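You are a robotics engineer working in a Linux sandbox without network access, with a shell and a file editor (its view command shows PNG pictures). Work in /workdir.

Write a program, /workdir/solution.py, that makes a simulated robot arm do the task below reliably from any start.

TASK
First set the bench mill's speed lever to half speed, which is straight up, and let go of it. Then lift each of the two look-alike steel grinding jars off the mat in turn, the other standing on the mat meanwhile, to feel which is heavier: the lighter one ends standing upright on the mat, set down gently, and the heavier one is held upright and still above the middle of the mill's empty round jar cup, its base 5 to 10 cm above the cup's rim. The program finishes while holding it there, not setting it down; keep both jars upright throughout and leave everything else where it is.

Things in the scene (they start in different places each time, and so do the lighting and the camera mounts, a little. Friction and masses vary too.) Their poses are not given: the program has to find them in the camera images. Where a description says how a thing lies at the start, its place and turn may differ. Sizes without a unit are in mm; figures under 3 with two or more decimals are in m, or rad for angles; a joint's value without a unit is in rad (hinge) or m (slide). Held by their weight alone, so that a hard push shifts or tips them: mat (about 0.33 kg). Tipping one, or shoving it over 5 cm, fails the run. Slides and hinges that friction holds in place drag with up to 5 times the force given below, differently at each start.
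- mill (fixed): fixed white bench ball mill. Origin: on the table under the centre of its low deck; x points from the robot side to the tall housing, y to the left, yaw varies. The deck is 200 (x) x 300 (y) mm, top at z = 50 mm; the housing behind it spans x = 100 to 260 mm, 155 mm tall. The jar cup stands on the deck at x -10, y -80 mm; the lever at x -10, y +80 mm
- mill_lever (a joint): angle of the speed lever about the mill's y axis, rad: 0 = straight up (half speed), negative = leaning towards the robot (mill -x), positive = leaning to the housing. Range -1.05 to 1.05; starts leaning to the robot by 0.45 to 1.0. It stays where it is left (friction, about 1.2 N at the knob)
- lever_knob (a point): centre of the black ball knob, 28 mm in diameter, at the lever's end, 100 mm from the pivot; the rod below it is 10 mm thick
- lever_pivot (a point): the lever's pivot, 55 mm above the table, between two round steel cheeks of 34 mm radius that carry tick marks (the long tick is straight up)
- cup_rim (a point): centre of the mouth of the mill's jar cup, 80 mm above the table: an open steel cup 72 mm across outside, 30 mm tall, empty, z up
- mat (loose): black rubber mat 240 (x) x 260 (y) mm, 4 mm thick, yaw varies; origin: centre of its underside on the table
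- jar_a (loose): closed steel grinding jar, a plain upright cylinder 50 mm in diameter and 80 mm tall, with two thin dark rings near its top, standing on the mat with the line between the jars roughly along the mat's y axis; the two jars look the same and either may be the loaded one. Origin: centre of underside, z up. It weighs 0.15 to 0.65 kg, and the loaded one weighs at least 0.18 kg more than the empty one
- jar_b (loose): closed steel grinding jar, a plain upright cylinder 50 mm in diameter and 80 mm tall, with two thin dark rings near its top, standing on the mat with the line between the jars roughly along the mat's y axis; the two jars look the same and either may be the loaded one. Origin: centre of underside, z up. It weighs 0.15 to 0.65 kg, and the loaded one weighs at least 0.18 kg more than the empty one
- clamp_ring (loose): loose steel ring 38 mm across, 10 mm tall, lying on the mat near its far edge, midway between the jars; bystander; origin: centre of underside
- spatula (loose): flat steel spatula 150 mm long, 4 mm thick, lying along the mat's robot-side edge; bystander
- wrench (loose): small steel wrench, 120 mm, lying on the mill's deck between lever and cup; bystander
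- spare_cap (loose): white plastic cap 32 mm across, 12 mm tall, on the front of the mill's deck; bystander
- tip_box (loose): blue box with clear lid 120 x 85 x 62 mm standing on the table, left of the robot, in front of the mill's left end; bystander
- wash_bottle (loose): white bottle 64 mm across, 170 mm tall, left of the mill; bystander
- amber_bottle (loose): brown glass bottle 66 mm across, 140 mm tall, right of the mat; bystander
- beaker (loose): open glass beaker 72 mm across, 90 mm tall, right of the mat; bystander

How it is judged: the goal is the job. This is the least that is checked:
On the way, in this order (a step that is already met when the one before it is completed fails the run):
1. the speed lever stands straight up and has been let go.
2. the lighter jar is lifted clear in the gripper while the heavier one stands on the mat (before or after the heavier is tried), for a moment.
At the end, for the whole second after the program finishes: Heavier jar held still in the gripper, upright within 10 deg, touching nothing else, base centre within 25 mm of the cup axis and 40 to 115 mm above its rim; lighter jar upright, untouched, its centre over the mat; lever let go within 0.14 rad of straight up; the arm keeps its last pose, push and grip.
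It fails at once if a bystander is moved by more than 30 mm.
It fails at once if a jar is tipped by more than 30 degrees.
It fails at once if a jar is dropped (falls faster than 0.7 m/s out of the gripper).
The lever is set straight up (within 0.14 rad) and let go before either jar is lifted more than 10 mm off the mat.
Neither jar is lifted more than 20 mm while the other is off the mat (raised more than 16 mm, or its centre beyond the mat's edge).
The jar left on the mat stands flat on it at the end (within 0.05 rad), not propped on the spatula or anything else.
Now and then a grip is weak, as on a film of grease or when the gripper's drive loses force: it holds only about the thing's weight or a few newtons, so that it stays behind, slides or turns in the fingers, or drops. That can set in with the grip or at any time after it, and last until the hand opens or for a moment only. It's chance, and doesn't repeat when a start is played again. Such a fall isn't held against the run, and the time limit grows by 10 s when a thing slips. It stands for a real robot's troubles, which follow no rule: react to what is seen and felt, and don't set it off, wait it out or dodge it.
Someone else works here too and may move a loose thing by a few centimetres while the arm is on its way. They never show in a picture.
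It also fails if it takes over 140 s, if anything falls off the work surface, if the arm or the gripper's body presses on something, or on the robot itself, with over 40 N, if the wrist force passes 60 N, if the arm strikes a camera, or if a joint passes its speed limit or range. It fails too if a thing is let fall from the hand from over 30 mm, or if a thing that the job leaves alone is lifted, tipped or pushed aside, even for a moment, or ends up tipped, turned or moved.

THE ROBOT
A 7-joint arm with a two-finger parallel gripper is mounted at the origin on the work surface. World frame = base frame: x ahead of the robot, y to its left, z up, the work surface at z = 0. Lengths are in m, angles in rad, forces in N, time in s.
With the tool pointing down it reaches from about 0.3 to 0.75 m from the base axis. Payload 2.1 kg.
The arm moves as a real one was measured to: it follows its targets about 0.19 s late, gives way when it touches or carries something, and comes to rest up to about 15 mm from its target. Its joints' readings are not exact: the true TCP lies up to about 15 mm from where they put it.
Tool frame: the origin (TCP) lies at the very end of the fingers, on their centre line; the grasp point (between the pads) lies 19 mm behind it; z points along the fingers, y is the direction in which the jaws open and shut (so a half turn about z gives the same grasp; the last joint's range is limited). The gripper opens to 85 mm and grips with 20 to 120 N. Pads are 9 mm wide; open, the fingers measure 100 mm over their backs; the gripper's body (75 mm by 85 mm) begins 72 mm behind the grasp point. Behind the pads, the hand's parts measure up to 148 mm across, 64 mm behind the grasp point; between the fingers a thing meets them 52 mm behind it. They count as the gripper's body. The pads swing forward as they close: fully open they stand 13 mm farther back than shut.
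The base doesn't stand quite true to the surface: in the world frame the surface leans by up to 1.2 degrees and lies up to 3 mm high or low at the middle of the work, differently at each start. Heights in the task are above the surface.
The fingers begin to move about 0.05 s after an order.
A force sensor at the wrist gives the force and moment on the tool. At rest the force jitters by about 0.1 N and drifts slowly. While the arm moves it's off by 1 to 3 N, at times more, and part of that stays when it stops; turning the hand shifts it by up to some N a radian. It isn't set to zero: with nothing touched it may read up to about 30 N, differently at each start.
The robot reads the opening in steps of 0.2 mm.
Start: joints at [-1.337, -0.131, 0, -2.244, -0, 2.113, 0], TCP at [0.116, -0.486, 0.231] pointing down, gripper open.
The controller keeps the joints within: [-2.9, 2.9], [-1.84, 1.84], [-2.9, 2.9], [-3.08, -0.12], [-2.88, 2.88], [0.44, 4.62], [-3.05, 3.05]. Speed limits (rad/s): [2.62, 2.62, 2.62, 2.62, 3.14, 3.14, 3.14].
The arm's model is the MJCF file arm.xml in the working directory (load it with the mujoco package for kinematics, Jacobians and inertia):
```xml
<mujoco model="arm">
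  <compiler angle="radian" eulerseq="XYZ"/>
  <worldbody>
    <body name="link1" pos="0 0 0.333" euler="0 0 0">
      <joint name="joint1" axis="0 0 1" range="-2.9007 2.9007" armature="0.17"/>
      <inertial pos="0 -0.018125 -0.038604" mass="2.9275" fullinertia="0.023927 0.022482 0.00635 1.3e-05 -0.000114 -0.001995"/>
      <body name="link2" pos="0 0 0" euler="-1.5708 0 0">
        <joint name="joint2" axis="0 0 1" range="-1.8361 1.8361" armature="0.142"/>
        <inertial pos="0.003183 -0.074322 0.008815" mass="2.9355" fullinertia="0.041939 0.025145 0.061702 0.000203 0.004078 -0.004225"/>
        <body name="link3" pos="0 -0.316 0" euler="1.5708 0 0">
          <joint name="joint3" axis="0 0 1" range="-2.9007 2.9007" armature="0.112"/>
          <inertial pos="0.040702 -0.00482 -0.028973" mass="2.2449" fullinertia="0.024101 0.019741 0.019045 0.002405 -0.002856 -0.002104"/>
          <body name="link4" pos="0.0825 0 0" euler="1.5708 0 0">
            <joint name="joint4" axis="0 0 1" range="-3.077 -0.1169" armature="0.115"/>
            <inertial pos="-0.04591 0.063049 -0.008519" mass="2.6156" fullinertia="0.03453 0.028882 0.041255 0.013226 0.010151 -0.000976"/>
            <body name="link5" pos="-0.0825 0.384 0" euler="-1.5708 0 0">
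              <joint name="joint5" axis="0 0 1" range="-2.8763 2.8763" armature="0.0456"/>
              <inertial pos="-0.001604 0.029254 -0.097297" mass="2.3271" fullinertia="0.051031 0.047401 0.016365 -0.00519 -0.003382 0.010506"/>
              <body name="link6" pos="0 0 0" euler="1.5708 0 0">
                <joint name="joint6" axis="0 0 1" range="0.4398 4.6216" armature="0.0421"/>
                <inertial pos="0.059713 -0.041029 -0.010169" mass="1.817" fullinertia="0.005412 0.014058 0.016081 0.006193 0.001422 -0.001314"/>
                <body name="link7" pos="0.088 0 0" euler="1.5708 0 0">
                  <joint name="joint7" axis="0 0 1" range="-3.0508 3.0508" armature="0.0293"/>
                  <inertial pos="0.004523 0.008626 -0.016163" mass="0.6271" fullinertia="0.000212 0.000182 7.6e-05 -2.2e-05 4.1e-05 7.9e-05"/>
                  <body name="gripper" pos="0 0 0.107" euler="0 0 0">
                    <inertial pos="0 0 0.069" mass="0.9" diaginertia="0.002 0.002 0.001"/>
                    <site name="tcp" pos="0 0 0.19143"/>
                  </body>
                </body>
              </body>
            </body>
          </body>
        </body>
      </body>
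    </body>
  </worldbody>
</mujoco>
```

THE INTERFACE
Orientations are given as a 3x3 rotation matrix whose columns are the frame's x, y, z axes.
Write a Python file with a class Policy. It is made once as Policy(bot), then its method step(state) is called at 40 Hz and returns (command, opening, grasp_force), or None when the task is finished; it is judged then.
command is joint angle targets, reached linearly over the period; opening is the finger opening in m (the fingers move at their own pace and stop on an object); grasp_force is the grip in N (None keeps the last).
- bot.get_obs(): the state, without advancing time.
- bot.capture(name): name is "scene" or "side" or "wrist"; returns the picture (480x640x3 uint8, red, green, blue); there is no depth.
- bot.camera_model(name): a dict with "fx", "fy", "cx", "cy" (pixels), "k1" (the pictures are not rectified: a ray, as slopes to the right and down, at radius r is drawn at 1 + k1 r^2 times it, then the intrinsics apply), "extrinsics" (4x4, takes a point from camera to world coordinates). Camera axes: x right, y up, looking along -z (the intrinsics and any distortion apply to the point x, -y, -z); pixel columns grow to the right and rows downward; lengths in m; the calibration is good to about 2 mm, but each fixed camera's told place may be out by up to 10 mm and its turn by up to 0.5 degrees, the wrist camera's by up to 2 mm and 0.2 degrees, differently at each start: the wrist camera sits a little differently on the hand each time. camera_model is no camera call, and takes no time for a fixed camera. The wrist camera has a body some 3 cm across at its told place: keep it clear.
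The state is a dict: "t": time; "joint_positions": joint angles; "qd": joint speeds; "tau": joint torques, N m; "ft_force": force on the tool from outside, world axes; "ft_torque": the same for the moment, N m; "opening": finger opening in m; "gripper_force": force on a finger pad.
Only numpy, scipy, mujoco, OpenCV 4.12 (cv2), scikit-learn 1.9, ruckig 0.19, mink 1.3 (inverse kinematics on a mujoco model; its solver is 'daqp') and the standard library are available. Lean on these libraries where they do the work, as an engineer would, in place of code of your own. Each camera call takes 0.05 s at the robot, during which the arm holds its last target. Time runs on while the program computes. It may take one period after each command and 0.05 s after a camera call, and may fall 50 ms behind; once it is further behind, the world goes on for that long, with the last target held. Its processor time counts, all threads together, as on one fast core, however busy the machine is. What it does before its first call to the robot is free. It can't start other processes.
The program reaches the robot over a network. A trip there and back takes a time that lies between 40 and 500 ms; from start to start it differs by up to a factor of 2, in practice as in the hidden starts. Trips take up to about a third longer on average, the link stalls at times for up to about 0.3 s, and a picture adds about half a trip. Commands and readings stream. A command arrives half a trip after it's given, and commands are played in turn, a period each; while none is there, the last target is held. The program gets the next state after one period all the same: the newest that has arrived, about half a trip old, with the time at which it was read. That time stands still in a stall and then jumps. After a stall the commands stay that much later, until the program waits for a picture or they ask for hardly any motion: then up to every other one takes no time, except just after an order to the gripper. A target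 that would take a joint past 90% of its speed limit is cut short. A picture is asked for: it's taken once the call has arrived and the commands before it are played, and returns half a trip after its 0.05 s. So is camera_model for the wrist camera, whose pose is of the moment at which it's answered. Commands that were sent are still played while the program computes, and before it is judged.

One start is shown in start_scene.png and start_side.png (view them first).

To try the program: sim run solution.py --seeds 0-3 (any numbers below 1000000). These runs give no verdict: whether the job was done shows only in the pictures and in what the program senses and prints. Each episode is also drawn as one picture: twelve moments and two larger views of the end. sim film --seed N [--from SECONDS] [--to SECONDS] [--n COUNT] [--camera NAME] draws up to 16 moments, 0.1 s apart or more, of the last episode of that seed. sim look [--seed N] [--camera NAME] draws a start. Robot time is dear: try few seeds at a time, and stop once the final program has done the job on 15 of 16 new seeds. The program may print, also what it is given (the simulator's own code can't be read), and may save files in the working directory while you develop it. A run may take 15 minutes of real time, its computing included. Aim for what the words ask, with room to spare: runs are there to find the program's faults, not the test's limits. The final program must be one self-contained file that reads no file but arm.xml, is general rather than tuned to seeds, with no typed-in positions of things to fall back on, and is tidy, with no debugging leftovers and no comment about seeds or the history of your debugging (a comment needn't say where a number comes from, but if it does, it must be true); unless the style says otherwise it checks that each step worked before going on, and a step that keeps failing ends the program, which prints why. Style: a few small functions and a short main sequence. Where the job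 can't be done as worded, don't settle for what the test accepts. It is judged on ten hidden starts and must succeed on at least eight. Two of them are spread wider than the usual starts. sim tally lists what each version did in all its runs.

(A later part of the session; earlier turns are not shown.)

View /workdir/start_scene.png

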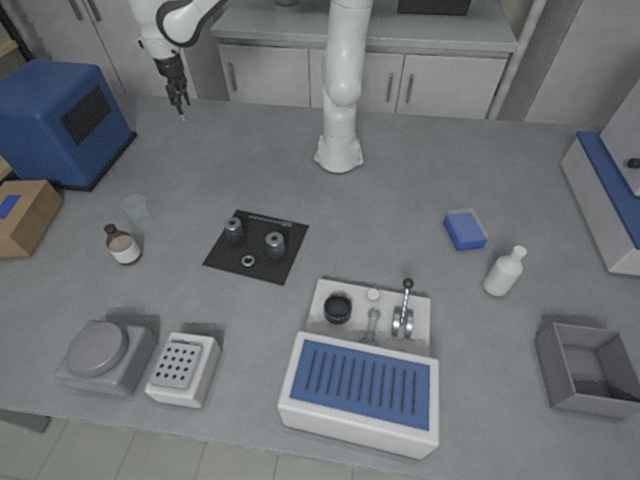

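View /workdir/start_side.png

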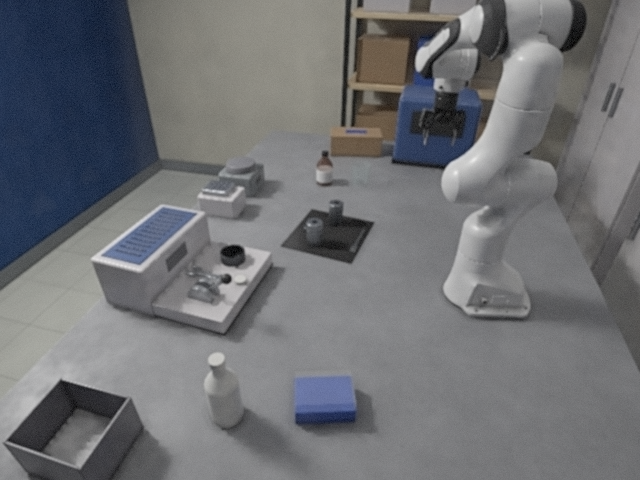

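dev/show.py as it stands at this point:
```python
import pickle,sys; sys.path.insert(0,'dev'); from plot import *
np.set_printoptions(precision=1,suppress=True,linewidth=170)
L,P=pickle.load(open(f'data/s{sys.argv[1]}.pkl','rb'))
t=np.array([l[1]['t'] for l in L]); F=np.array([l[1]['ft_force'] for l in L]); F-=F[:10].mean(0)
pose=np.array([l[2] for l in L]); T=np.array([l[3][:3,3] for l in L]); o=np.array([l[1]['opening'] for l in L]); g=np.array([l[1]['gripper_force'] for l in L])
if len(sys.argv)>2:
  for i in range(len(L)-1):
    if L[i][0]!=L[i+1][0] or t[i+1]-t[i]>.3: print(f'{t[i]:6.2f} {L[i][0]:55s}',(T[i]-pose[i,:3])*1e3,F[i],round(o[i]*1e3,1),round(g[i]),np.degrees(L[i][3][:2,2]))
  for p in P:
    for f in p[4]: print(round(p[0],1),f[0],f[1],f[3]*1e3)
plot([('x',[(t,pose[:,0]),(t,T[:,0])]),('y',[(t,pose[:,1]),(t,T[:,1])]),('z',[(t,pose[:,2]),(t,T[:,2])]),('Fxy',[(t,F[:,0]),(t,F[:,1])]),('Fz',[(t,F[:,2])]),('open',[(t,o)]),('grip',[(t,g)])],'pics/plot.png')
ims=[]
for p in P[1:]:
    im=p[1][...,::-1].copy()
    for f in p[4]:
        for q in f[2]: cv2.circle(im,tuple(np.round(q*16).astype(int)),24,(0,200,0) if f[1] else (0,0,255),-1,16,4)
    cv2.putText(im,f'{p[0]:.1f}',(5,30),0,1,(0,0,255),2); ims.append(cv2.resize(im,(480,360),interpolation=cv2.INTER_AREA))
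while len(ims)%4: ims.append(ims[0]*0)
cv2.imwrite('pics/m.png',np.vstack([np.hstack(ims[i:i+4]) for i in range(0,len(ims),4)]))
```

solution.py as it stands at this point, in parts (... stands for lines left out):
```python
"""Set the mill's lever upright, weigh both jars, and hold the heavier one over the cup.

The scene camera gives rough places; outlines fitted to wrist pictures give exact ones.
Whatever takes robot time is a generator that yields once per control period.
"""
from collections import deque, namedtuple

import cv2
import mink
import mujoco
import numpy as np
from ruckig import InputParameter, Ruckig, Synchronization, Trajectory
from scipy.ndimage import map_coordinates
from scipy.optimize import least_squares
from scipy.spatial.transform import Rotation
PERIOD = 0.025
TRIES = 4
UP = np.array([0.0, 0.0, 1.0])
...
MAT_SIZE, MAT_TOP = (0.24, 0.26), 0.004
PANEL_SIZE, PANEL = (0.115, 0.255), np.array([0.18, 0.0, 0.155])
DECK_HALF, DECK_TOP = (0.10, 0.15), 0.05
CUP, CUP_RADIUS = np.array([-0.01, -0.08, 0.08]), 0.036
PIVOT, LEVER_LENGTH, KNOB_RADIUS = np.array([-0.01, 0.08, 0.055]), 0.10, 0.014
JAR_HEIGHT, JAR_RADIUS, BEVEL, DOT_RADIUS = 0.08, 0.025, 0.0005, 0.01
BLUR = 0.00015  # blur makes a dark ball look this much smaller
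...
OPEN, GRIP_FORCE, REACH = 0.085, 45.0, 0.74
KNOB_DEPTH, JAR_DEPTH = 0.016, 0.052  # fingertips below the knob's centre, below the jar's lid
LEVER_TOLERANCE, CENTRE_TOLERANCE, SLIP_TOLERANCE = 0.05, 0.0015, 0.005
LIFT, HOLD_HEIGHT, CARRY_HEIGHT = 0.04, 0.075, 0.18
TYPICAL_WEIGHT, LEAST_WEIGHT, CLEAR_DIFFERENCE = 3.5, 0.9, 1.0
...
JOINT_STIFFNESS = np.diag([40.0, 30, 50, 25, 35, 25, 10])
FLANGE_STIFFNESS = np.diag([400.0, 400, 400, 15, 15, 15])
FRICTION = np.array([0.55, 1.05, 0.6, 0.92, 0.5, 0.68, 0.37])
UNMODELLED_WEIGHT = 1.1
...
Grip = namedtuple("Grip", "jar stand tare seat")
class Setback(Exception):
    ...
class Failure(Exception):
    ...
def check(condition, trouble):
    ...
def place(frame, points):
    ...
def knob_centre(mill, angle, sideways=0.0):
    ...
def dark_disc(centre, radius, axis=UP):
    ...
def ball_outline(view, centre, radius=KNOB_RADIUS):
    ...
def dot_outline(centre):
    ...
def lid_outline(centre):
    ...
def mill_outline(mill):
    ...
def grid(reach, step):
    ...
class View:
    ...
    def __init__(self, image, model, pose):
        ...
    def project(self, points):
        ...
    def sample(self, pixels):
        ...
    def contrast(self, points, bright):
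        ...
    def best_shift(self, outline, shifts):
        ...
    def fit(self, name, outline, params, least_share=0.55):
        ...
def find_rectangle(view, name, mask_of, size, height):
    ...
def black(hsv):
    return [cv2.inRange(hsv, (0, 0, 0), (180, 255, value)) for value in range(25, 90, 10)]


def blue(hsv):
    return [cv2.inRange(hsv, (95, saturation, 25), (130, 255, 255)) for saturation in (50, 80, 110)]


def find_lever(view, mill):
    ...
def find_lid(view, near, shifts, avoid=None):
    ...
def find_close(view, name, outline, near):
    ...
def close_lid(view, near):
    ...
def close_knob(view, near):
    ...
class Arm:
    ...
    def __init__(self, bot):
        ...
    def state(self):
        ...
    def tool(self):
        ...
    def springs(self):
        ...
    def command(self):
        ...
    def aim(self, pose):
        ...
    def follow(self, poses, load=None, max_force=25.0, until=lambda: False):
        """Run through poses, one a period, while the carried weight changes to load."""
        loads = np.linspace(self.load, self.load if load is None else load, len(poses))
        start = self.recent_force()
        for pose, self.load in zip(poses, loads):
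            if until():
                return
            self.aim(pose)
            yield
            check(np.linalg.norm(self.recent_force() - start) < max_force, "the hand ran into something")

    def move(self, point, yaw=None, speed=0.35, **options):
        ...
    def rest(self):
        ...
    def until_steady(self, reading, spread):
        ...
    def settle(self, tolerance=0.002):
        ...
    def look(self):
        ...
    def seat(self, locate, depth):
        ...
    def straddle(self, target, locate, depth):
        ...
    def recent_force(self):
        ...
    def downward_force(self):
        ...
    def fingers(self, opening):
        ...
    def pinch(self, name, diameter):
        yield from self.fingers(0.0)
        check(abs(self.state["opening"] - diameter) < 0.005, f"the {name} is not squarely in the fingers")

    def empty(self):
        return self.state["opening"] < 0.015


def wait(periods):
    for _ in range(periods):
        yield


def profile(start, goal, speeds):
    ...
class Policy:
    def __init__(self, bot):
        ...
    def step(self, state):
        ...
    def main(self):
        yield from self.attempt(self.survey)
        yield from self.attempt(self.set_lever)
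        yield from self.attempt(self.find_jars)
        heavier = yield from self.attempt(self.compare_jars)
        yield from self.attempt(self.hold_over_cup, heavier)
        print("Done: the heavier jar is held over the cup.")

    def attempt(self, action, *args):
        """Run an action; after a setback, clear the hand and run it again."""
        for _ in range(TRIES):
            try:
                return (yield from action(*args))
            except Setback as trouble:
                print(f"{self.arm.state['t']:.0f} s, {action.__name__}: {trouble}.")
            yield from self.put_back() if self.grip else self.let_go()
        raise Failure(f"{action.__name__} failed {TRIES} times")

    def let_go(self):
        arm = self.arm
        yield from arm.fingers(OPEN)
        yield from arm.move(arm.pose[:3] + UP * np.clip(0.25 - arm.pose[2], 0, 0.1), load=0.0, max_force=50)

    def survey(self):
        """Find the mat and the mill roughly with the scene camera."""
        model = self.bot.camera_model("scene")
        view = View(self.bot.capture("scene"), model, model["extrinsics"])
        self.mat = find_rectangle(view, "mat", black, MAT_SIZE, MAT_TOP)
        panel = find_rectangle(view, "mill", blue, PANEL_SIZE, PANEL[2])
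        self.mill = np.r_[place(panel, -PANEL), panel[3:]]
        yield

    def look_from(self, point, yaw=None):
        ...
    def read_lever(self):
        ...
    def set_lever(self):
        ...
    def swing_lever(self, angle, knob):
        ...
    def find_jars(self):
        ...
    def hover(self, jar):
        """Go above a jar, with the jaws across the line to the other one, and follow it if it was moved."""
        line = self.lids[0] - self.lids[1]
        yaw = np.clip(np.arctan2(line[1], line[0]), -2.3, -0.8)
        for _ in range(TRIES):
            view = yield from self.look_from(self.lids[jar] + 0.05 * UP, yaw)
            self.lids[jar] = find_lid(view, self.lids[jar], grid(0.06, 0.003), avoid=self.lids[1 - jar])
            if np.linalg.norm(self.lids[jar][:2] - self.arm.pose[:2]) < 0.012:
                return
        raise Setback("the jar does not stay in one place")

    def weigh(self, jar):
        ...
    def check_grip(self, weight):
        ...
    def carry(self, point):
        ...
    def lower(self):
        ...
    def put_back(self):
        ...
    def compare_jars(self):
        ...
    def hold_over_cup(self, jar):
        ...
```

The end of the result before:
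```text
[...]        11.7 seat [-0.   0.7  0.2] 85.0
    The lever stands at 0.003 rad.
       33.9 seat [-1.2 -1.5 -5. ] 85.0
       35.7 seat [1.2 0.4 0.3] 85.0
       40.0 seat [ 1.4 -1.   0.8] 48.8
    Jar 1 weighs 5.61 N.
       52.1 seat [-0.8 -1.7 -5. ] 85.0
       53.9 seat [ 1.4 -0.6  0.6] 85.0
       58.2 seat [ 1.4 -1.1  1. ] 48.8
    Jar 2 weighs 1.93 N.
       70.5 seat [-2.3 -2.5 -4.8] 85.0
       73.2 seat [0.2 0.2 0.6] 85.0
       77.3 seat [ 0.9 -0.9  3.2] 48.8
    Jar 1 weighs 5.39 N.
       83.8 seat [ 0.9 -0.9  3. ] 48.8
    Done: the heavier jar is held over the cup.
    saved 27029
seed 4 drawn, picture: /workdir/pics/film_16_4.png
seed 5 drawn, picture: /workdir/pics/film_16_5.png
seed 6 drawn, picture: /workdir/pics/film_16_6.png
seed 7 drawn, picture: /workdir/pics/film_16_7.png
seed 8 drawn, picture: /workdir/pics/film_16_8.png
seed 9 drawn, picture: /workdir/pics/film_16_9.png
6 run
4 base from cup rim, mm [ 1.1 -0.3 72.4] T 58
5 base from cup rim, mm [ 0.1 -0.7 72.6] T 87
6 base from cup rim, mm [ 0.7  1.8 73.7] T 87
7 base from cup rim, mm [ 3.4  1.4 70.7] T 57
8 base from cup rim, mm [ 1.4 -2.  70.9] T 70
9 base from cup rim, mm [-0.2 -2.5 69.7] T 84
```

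```bash
cd /workdir; cat > dev/t4.py <<'E'
import pickle,sys,glob; sys.path.insert(0,'.'); import solution as S; from solution import *
np.set_printoptions(precision=3,suppress=True,linewidth=170)
import builtins
def mn(*a):
    r=builtins.min(*a)
    if len(a)==1: mn.last=[round(x[0],3) for x in sorted(a[0])]
    return r
S.min=mn
for k in sys.argv[1:]:
    L,P=pickle.load(open(f'data/s{k}.pkl','rb')); v=View(*P[0][1:4]); mill=[f[3] for p in P for f in p[4] if f[0]=='mill' and f[1]][0]
    for a in (('mat',black,MAT_SIZE,MAT_TOP),('mill',blue,PANEL_SIZE,PANEL[2])):
        mn.last=None
        try: r=find_rectangle(v,*a); e=(place(r,-PANEL)-mill[:3],round(r[5]-mill[5],3)) if a[0]=='mill' else r
        except Setback: e='FAIL'
        print(k,a[0],mn.last,e)
E
python dev/t4.py 1 2 3 4 5 6 7 8 9; python -c "
import pickle,cv2,numpy as np
L,P=pickle.load(open('data/s5.pkl','rb')); im=P[0][1]; h=cv2.cvtColor(im,cv2.COLOR_RGB2HSV)
cv2.imwrite('pics/a.png',np.hstack([im[...,::-1],cv2.cvtColor(h[...,1],cv2.COLOR_GRAY2BGR)]))"; python dev/show.py 7
```

View /workdir/pics/a.png

View /workdir/pics/plot.png

View /workdir/pics/ev.png

```text
1 mat [np.float64(0.003), np.float64(0.006), np.float64(0.006), np.float64(0.012), np.float64(0.014), np.float64(0.677), np.float64(0.831)] [ 0.562 -0.205  0.004  0.     0.    -0.038]
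1 mill [np.float64(0.004), np.float64(0.01)] (array([ 0.003,  0.002, -0.002]), np.float64(-0.003))
2 mat [np.float64(0.001), np.float64(0.006), np.float64(0.011), np.float64(0.015), np.float64(0.021), np.float64(0.818)] [ 0.518 -0.139  0.004  0.     0.    -0.214]
2 mill [np.float64(0.004), np.float64(0.005)] (array([-0.013,  0.006, -0.007]), np.float64(0.009))
3 mat [np.float64(0.011), np.float64(0.014), np.float64(0.018), np.float64(0.023), np.float64(0.044)] [ 0.421 -0.222  0.004  0.     0.    -0.165]
3 mill [np.float64(0.004), np.float64(0.005)] (array([-0.008,  0.007, -0.006]), np.float64(0.003))
4 mat [np.float64(0.002), np.float64(0.008), np.float64(0.014), np.float64(0.033), np.float64(0.706), np.float64(0.733)] [ 0.525 -0.203  0.004  0.     0.    -0.16 ]
4 mill [np.float64(0.004), np.float64(0.008)] (array([-0.012,  0.006, -0.003]), np.float64(-0.004))
5 mat [np.float64(0.003), np.float64(0.003), np.float64(0.006), np.float64(0.01), np.float64(0.016), np.float64(0.306), np.float64(0.6), np.float64(0.724), np.float64(0.735)] [ 0.581 -0.312  0.004  0.     0.    -0.219]
5 mill [np.float64(0.06)] FAIL
6 mat [np.float64(0.002), np.float64(0.005), np.float64(0.005), np.float64(0.01), np.float64(0.012), np.float64(0.634), np.float64(0.737)] [ 0.604 -0.18   0.004  0.     0.    -0.071]
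6 mill [np.float64(0.001)] (array([ 0.001,  0.005, -0.006]), np.float64(0.002))
7 mat [np.float64(0.002), np.float64(0.003), np.float64(0.006), np.float64(0.011), np.float64(0.018)] [ 0.466 -0.2    0.004  0.     0.     0.165]
7 mill [np.float64(0.002), np.float64(0.011)] (array([-0.019,  0.009, -0.009]), np.float64(-0.002))
8 mat [np.float64(0.001), np.float64(0.005), np.float64(0.011), np.float64(0.504)] [ 0.54  -0.273  0.004  0.     0.    -0.069]
8 mill [np.float64(0.003), np.float64(0.011)] (array([ 0.006,  0.002, -0.003]), np.float64(-0.004))
9 mat [np.float64(0.002), np.float64(0.004), np.float64(0.005), np.float64(0.011), np.float64(0.016), np.float64(0.659), np.float64(0.866)] [ 0.476 -0.301  0.004  0.     0.     0.213]
9 mill [np.float64(0.006)] (array([-0.006,  0.005, -0.   ]), np.float64(0.002))
```

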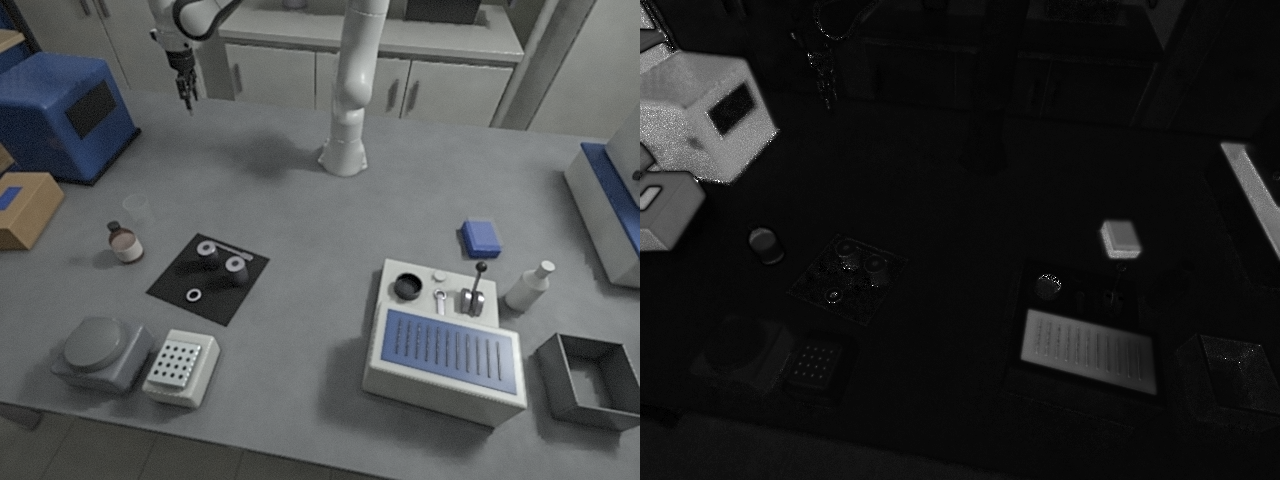

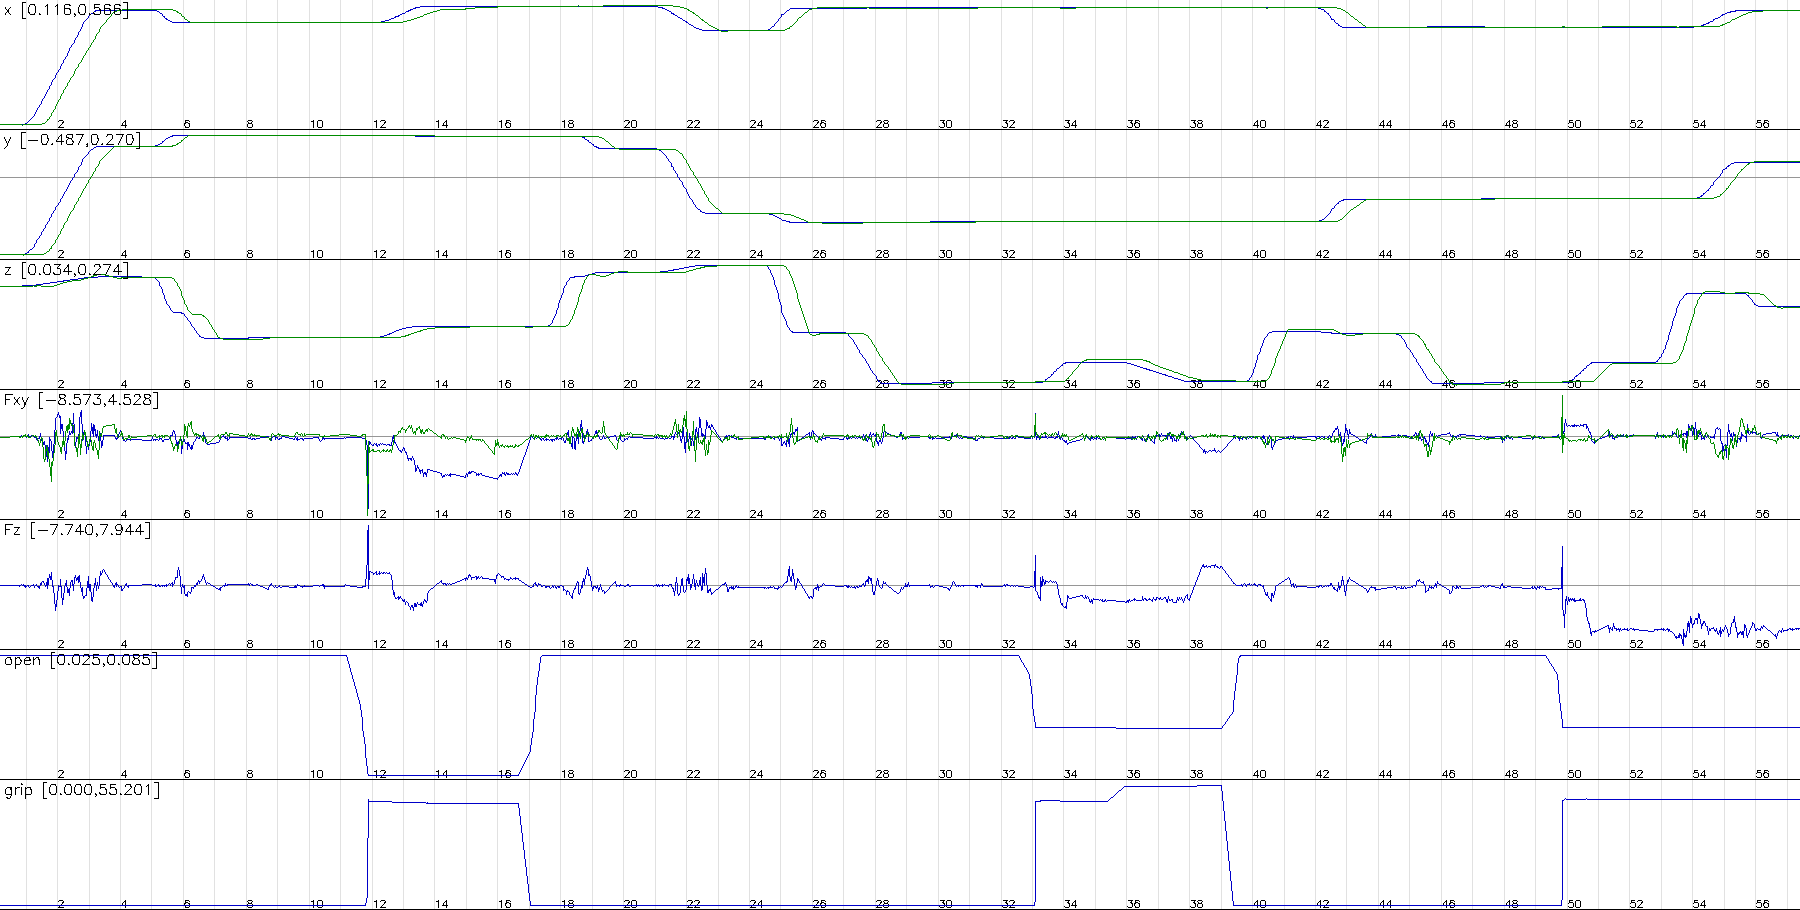

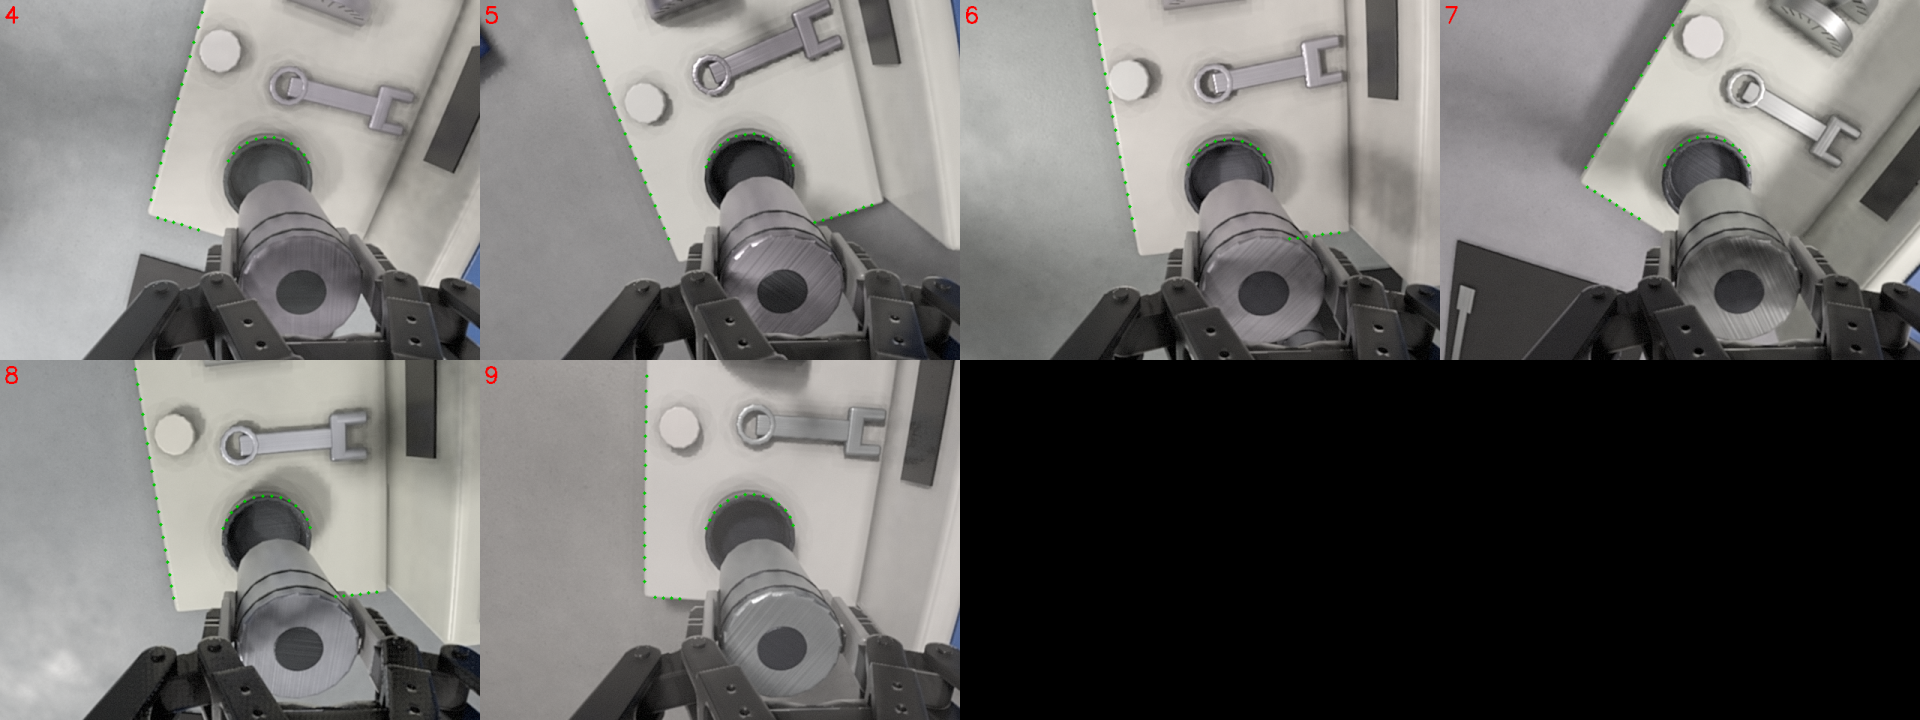

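```bash
cd /workdir; python - <<'E'
s=open('solution.py').read()
def rep(a,b):
    global s
    assert s.count(a)==1,a
    s=s.replace(a,b)
rep("for saturation in (50, 80, 110)]","for saturation in (15, 25, 35, 50, 75, 110)]")
rep("(180, 255, value)) for value in range(25, 90, 10)]","(180, 255, value)) for value in range(15, 110, 10)]")
rep("from collections import deque, namedtuple\n","from collections import deque, namedtuple\nfrom itertools import cycle\n")
rep("The scene camera gives","A fixed camera gives")
rep("self.attempt(self.survey)",'self.attempt(self.survey, cycle(["scene", "side"]))')
rep('''    def survey(self):
        """Find the mat and the mill roughly with the scene camera."""
        model = self.bot.camera_model("scene")
        view = View(self.bot.capture("scene"), model, model["extrinsics"])
''','''    def survey(self, cameras):
        """Find the mat and the mill roughly with the next of the fixed cameras."""
        camera = next(cameras)
        model = self.bot.camera_model(camera)
        view = View(self.bot.capture(camera), model, model["extrinsics"])
''')
rep('''        line = self.lids[0] - self.lids[1]
        yaw = np.clip(np.arctan2(line[1], line[0]), -2.3, -0.8)
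        for _ in range(TRIES):
''','''        for _ in range(TRIES):
            line = self.lids[0] - self.lids[1]
            yaw = np.clip(np.arctan2(line[1], line[0]), -2.3, -0.8)
''')
rep('''        """Run through poses, one a period, while the carried weight changes to load."""''','''        """Run through poses, one a period, until a condition holds; the carried weight changes to load."""''')
rep("def wait(periods)","def wait(periods)")
open('solution.py','w').write(s)
E
python dev/t4.py 1 2 3 4 5 6 7 8 9 | sed 's/np.float64//g' | cut -c1-170
python - <<'E'
import pickle,sys; sys.path.insert(0,'/workdir'); from solution import *
np.set_printoptions(precision=3,suppress=True)
for k in (1,2,3):
    _,P=pickle.load(open(f'/workdir/data/p1_{k}.pkl','rb'))
    for n in ('scene','side'):
        v=View(P[n][0],P[n][1],P[n][1]['extrinsics']); print(k,n,find_rectangle(v,'mat',black,MAT_SIZE,MAT_TOP),find_rectangle(v,'mill',blue,PANEL_SIZE,PANEL[2]))
E
cat > dev/fault.py <<'E'
_Q=Policy
class Policy(_Q):
    n={}
    def step(s,st):
        r=_Q.step(s,st)
        if r is None: return r
        tag=s.log[-1][0]; q,o,f=r; c=s.n
        mode=c.setdefault('mode',int(abs(st['ft_force'][0])>0.55))
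        def hit(key,cond,a,b):
            if cond: c[key]=c.get(key,0)+1
            return cond and a<=c[key]<b
        if mode==1:
            if hit('stay',tag.endswith('weigh/move/follow'),0,34): o=0.052
            if hit('cup',tag.endswith('hold_over_cup/downward_force'),0,1): s.grip=s.grip._replace(seat=s.grip.seat-[0,0,.01])
        else:
            if hit('lever',tag.endswith('swing_lever/follow'),25,70): o=0.04; s.arm.opening=.04
            if hit('gone',tag.endswith('weigh/move/follow'),0,1): s.arm.opening=0.06; s.arm.pose; c['lost']=1
            if c.get('lost')==1 and tag.endswith('weigh/downward_force'):
                c['lost']=2; s.arm.empty=lambda: s.arm.opening==.06
        return q,o,f
E
cat solution.py dev/wrap.py dev/fault.py > dev/faulty.py; sim run dev/faulty.py --seeds 1-2 | tee dev/last.txt; awk '/^seed [0-9]+: /{s=$2; sub(":","",s)} /saved/{system("mv data/r_"$2".pkl data/sf"s".pkl")}' dev/last.txt; python dev/show.py f1
```

View /workdir/pics/plot.png

```text
1 mat [(0.003), (0.006), (0.006), (0.012), (0.014), (0.032), (0.262), (0.344), (0.677), (0.749), (0.831), (0.934), (1.476)] [ 0.562 -0.205  0.004  0.     0.    -0.038]
1 mill [(0.004), (0.005), (0.008), (0.01), (0.017), (0.104), (0.138)] (array([ 0.003,  0.002, -0.002]), (-0.003))
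2 mat [(0.001), (0.006), (0.011), (0.015), (0.021), (0.026), (0.032), (0.322), (0.76), (0.818), (0.832)] [ 0.518 -0.139  0.004  0.     0.    -0.214]
2 mill [(0.002), (0.005), (0.011), (0.016), (0.024)] (array([-0.013,  0.006, -0.007]), (0.011))
3 mat [(0.011), (0.014), (0.018), (0.023), (0.044), (0.058), (0.072), (0.106)] [ 0.421 -0.222  0.004  0.     0.    -0.165]
3 mill [(0.002), (0.004), (0.009), (0.013), (0.019)] (array([-0.008,  0.008, -0.006]), (0.002))
4 mat [(0.002), (0.008), (0.014), (0.023), (0.033), (0.4), (0.706), (0.733), (0.746), (1.172)] [ 0.525 -0.203  0.004  0.     0.    -0.16 ]
4 mill [(0.002), (0.008), (0.014), (0.018), (0.024), (0.162)] (array([-0.013,  0.008, -0.003]), (-0.013))
5 mat [(0.003), (0.003), (0.006), (0.008), (0.01), (0.016), (0.016), (0.306), (0.355), (0.372), (0.6), (0.648), (0.693), (0.724), (0.735)] [ 0.581 -0.312  0.004  0.     0
5 mill [(0.009), (0.015), (0.023), (0.06)] (array([-0.008, -0.007, -0.008]), (0.011))
6 mat [(0.002), (0.005), (0.005), (0.01), (0.012), (0.023), (0.634), (0.737), (0.756), (1.132)] [ 0.604 -0.18   0.004  0.     0.    -0.071]
6 mill [(0.001), (0.006), (0.011), (0.017), (0.148)] (array([ 0.001,  0.005, -0.006]), (0.002))
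7 mat [(0.002), (0.003), (0.006), (0.008), (0.011), (0.014), (0.018)] [ 0.466 -0.2    0.004  0.     0.     0.165]
7 mill [(0.003), (0.011), (0.016), (0.02), (0.026), (0.185)] (array([-0.019,  0.009, -0.009]), (-0.001))
8 mat [(0.001), (0.005), (0.005), (0.011), (0.042), (0.238), (0.245), (0.504), (0.515), (0.536), (0.904)] [ 0.54  -0.273  0.004  0.     0.    -0.069]
8 mill [(0.003), (0.004), (0.008), (0.009), (0.013), (0.233), (0.374)] (array([ 0.006,  0.002, -0.003]), (-0.004))
9 mat [(0.002), (0.004), (0.005), (0.01), (0.011), (0.016), (0.033), (0.659), (0.866), (0.982), (1.02)] [ 0.476 -0.301  0.004  0.     0.     0.213]
9 mill [(0.006), (0.006), (0.01), (0.018)] (array([-0.007,  0.006, -0.   ]), (0.002))
1 scene [ 0.562 -0.205  0.004  0.     0.    -0.037] [0.837 0.187 0.155 0.    0.    0.18 ]
1 side [ 0.547 -0.2    0.004  0.     0.    -0.043] [0.811 0.208 0.155 0.    0.    0.178]
2 scene [ 0.517 -0.139  0.004  0.     0.    -0.212] [ 0.706  0.245  0.155  0.     0.    -0.15 ]
2 side [ 0.52  -0.135  0.004  0.     0.    -0.241] [ 0.716  0.246  0.155  0.     0.    -0.181]
3 scene [ 0.421 -0.222  0.004  0.     0.    -0.165] [0.813 0.102 0.155 0.    0.    0.036]
3 side [ 0.41  -0.225  0.004  0.     0.    -0.173] [0.82  0.091 0.155 0.    0.    0.024]
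seed 1: ran (84.83 s, 0.22 s of it while the program computed)
  peaks (forces smoothed over 0.04 s; joint_speed as a share of its limit): {'wrist_N': 12.25, 'joint_speed': 0.45}
  printed:
    The lever stands at -0.544 rad.
       8.0 seat [ 1.1 -2.9 -3.6] 85.0
       11.5 seat [-0.   0.4  0.1] 85.0
    The lever stands at -0.007 rad.
       31.7 seat [-4.7 -2.1 -3.9] 85.0
       34.5 seat [ 0.2 -0.4  0.4] 85.0
    39 s, weigh: the jar is not in sight.
       49.4 seat [-2.7 -2.  -3.8] 85.0
       53.8 seat [-0.  -0.  -0.2] 85.0
       58.0 seat [-0.1  1.2  0. ] 49.3
    Jar 1 weighs 2.17 N.
       70.2 seat [-3.8 -1.5 -5. ] 85.0
       72.9 seat [ 0.2 -0.7  0.4] 85.0
       77.2 seat [0.2 1.3 1.5] 48.8
    Jar 2 weighs 5.29 N.
       82.6 seat [-0.2  1.4  0.8] 48.8
    Done: the heavier jar is held over the cup.
    saved 7854
seed 2: ran (89.51 s, 0.26 s of it while the program computed)
  peaks (forces smoothed over 0.04 s; joint_speed as a share of its limit): {'wrist_N': 8.6, 'joint_speed': 0.45}
  printed:
    The lever stands at -0.629 rad.
       7.6 seat [-0.4 -2.9 -3. ] 85.0
       10.5 seat [ 0.2  0.1 -0. ] 85.0
    The lever stands at -0.614 rad.
    18 s, set_lever: the lever is not straight up.
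    The lever stands at -0.613 rad.
       23.5 seat [ 1.2 -1.6 -3.7] 85.0
    The lever stands at -0.014 rad.
       42.0 seat [-2.9 -3.9 -3.4] 85.0
       44.3 seat [ 0.4 -0.2  0.8] 85.0
       48.1 seat [ 0.5 -0.4  1.4] 48.8
    Jar 1 weighs 4.93 N.
       59.1 seat [-1.5 -2.4 -3.8] 85.0
       61.5 seat [0.6 0.7 0.9] 85.0
       65.2 seat [ 0.5 -0.5  0.9] 48.8
    Jar 2 weighs 2.26 N.
       76.3 seat [-3.4 -4.1 -3.2] 85.0
       77.8 seat [ 0.1 -0.8 -0.1] 85.0
       81.7 seat [-0.8 -0.5  2.2] 48.8
    Jar 1 weighs 5.00 N.
       87.5 seat [-1.  -0.4  1.8] 48.8
    Done: the heavier jar is held over the cup.
    saved 3660
seed 1 drawn, picture: /workdir/pics/film_18_1.png
seed 2 drawn, picture: /workdir/pics/film_18_2.png
2 run
```

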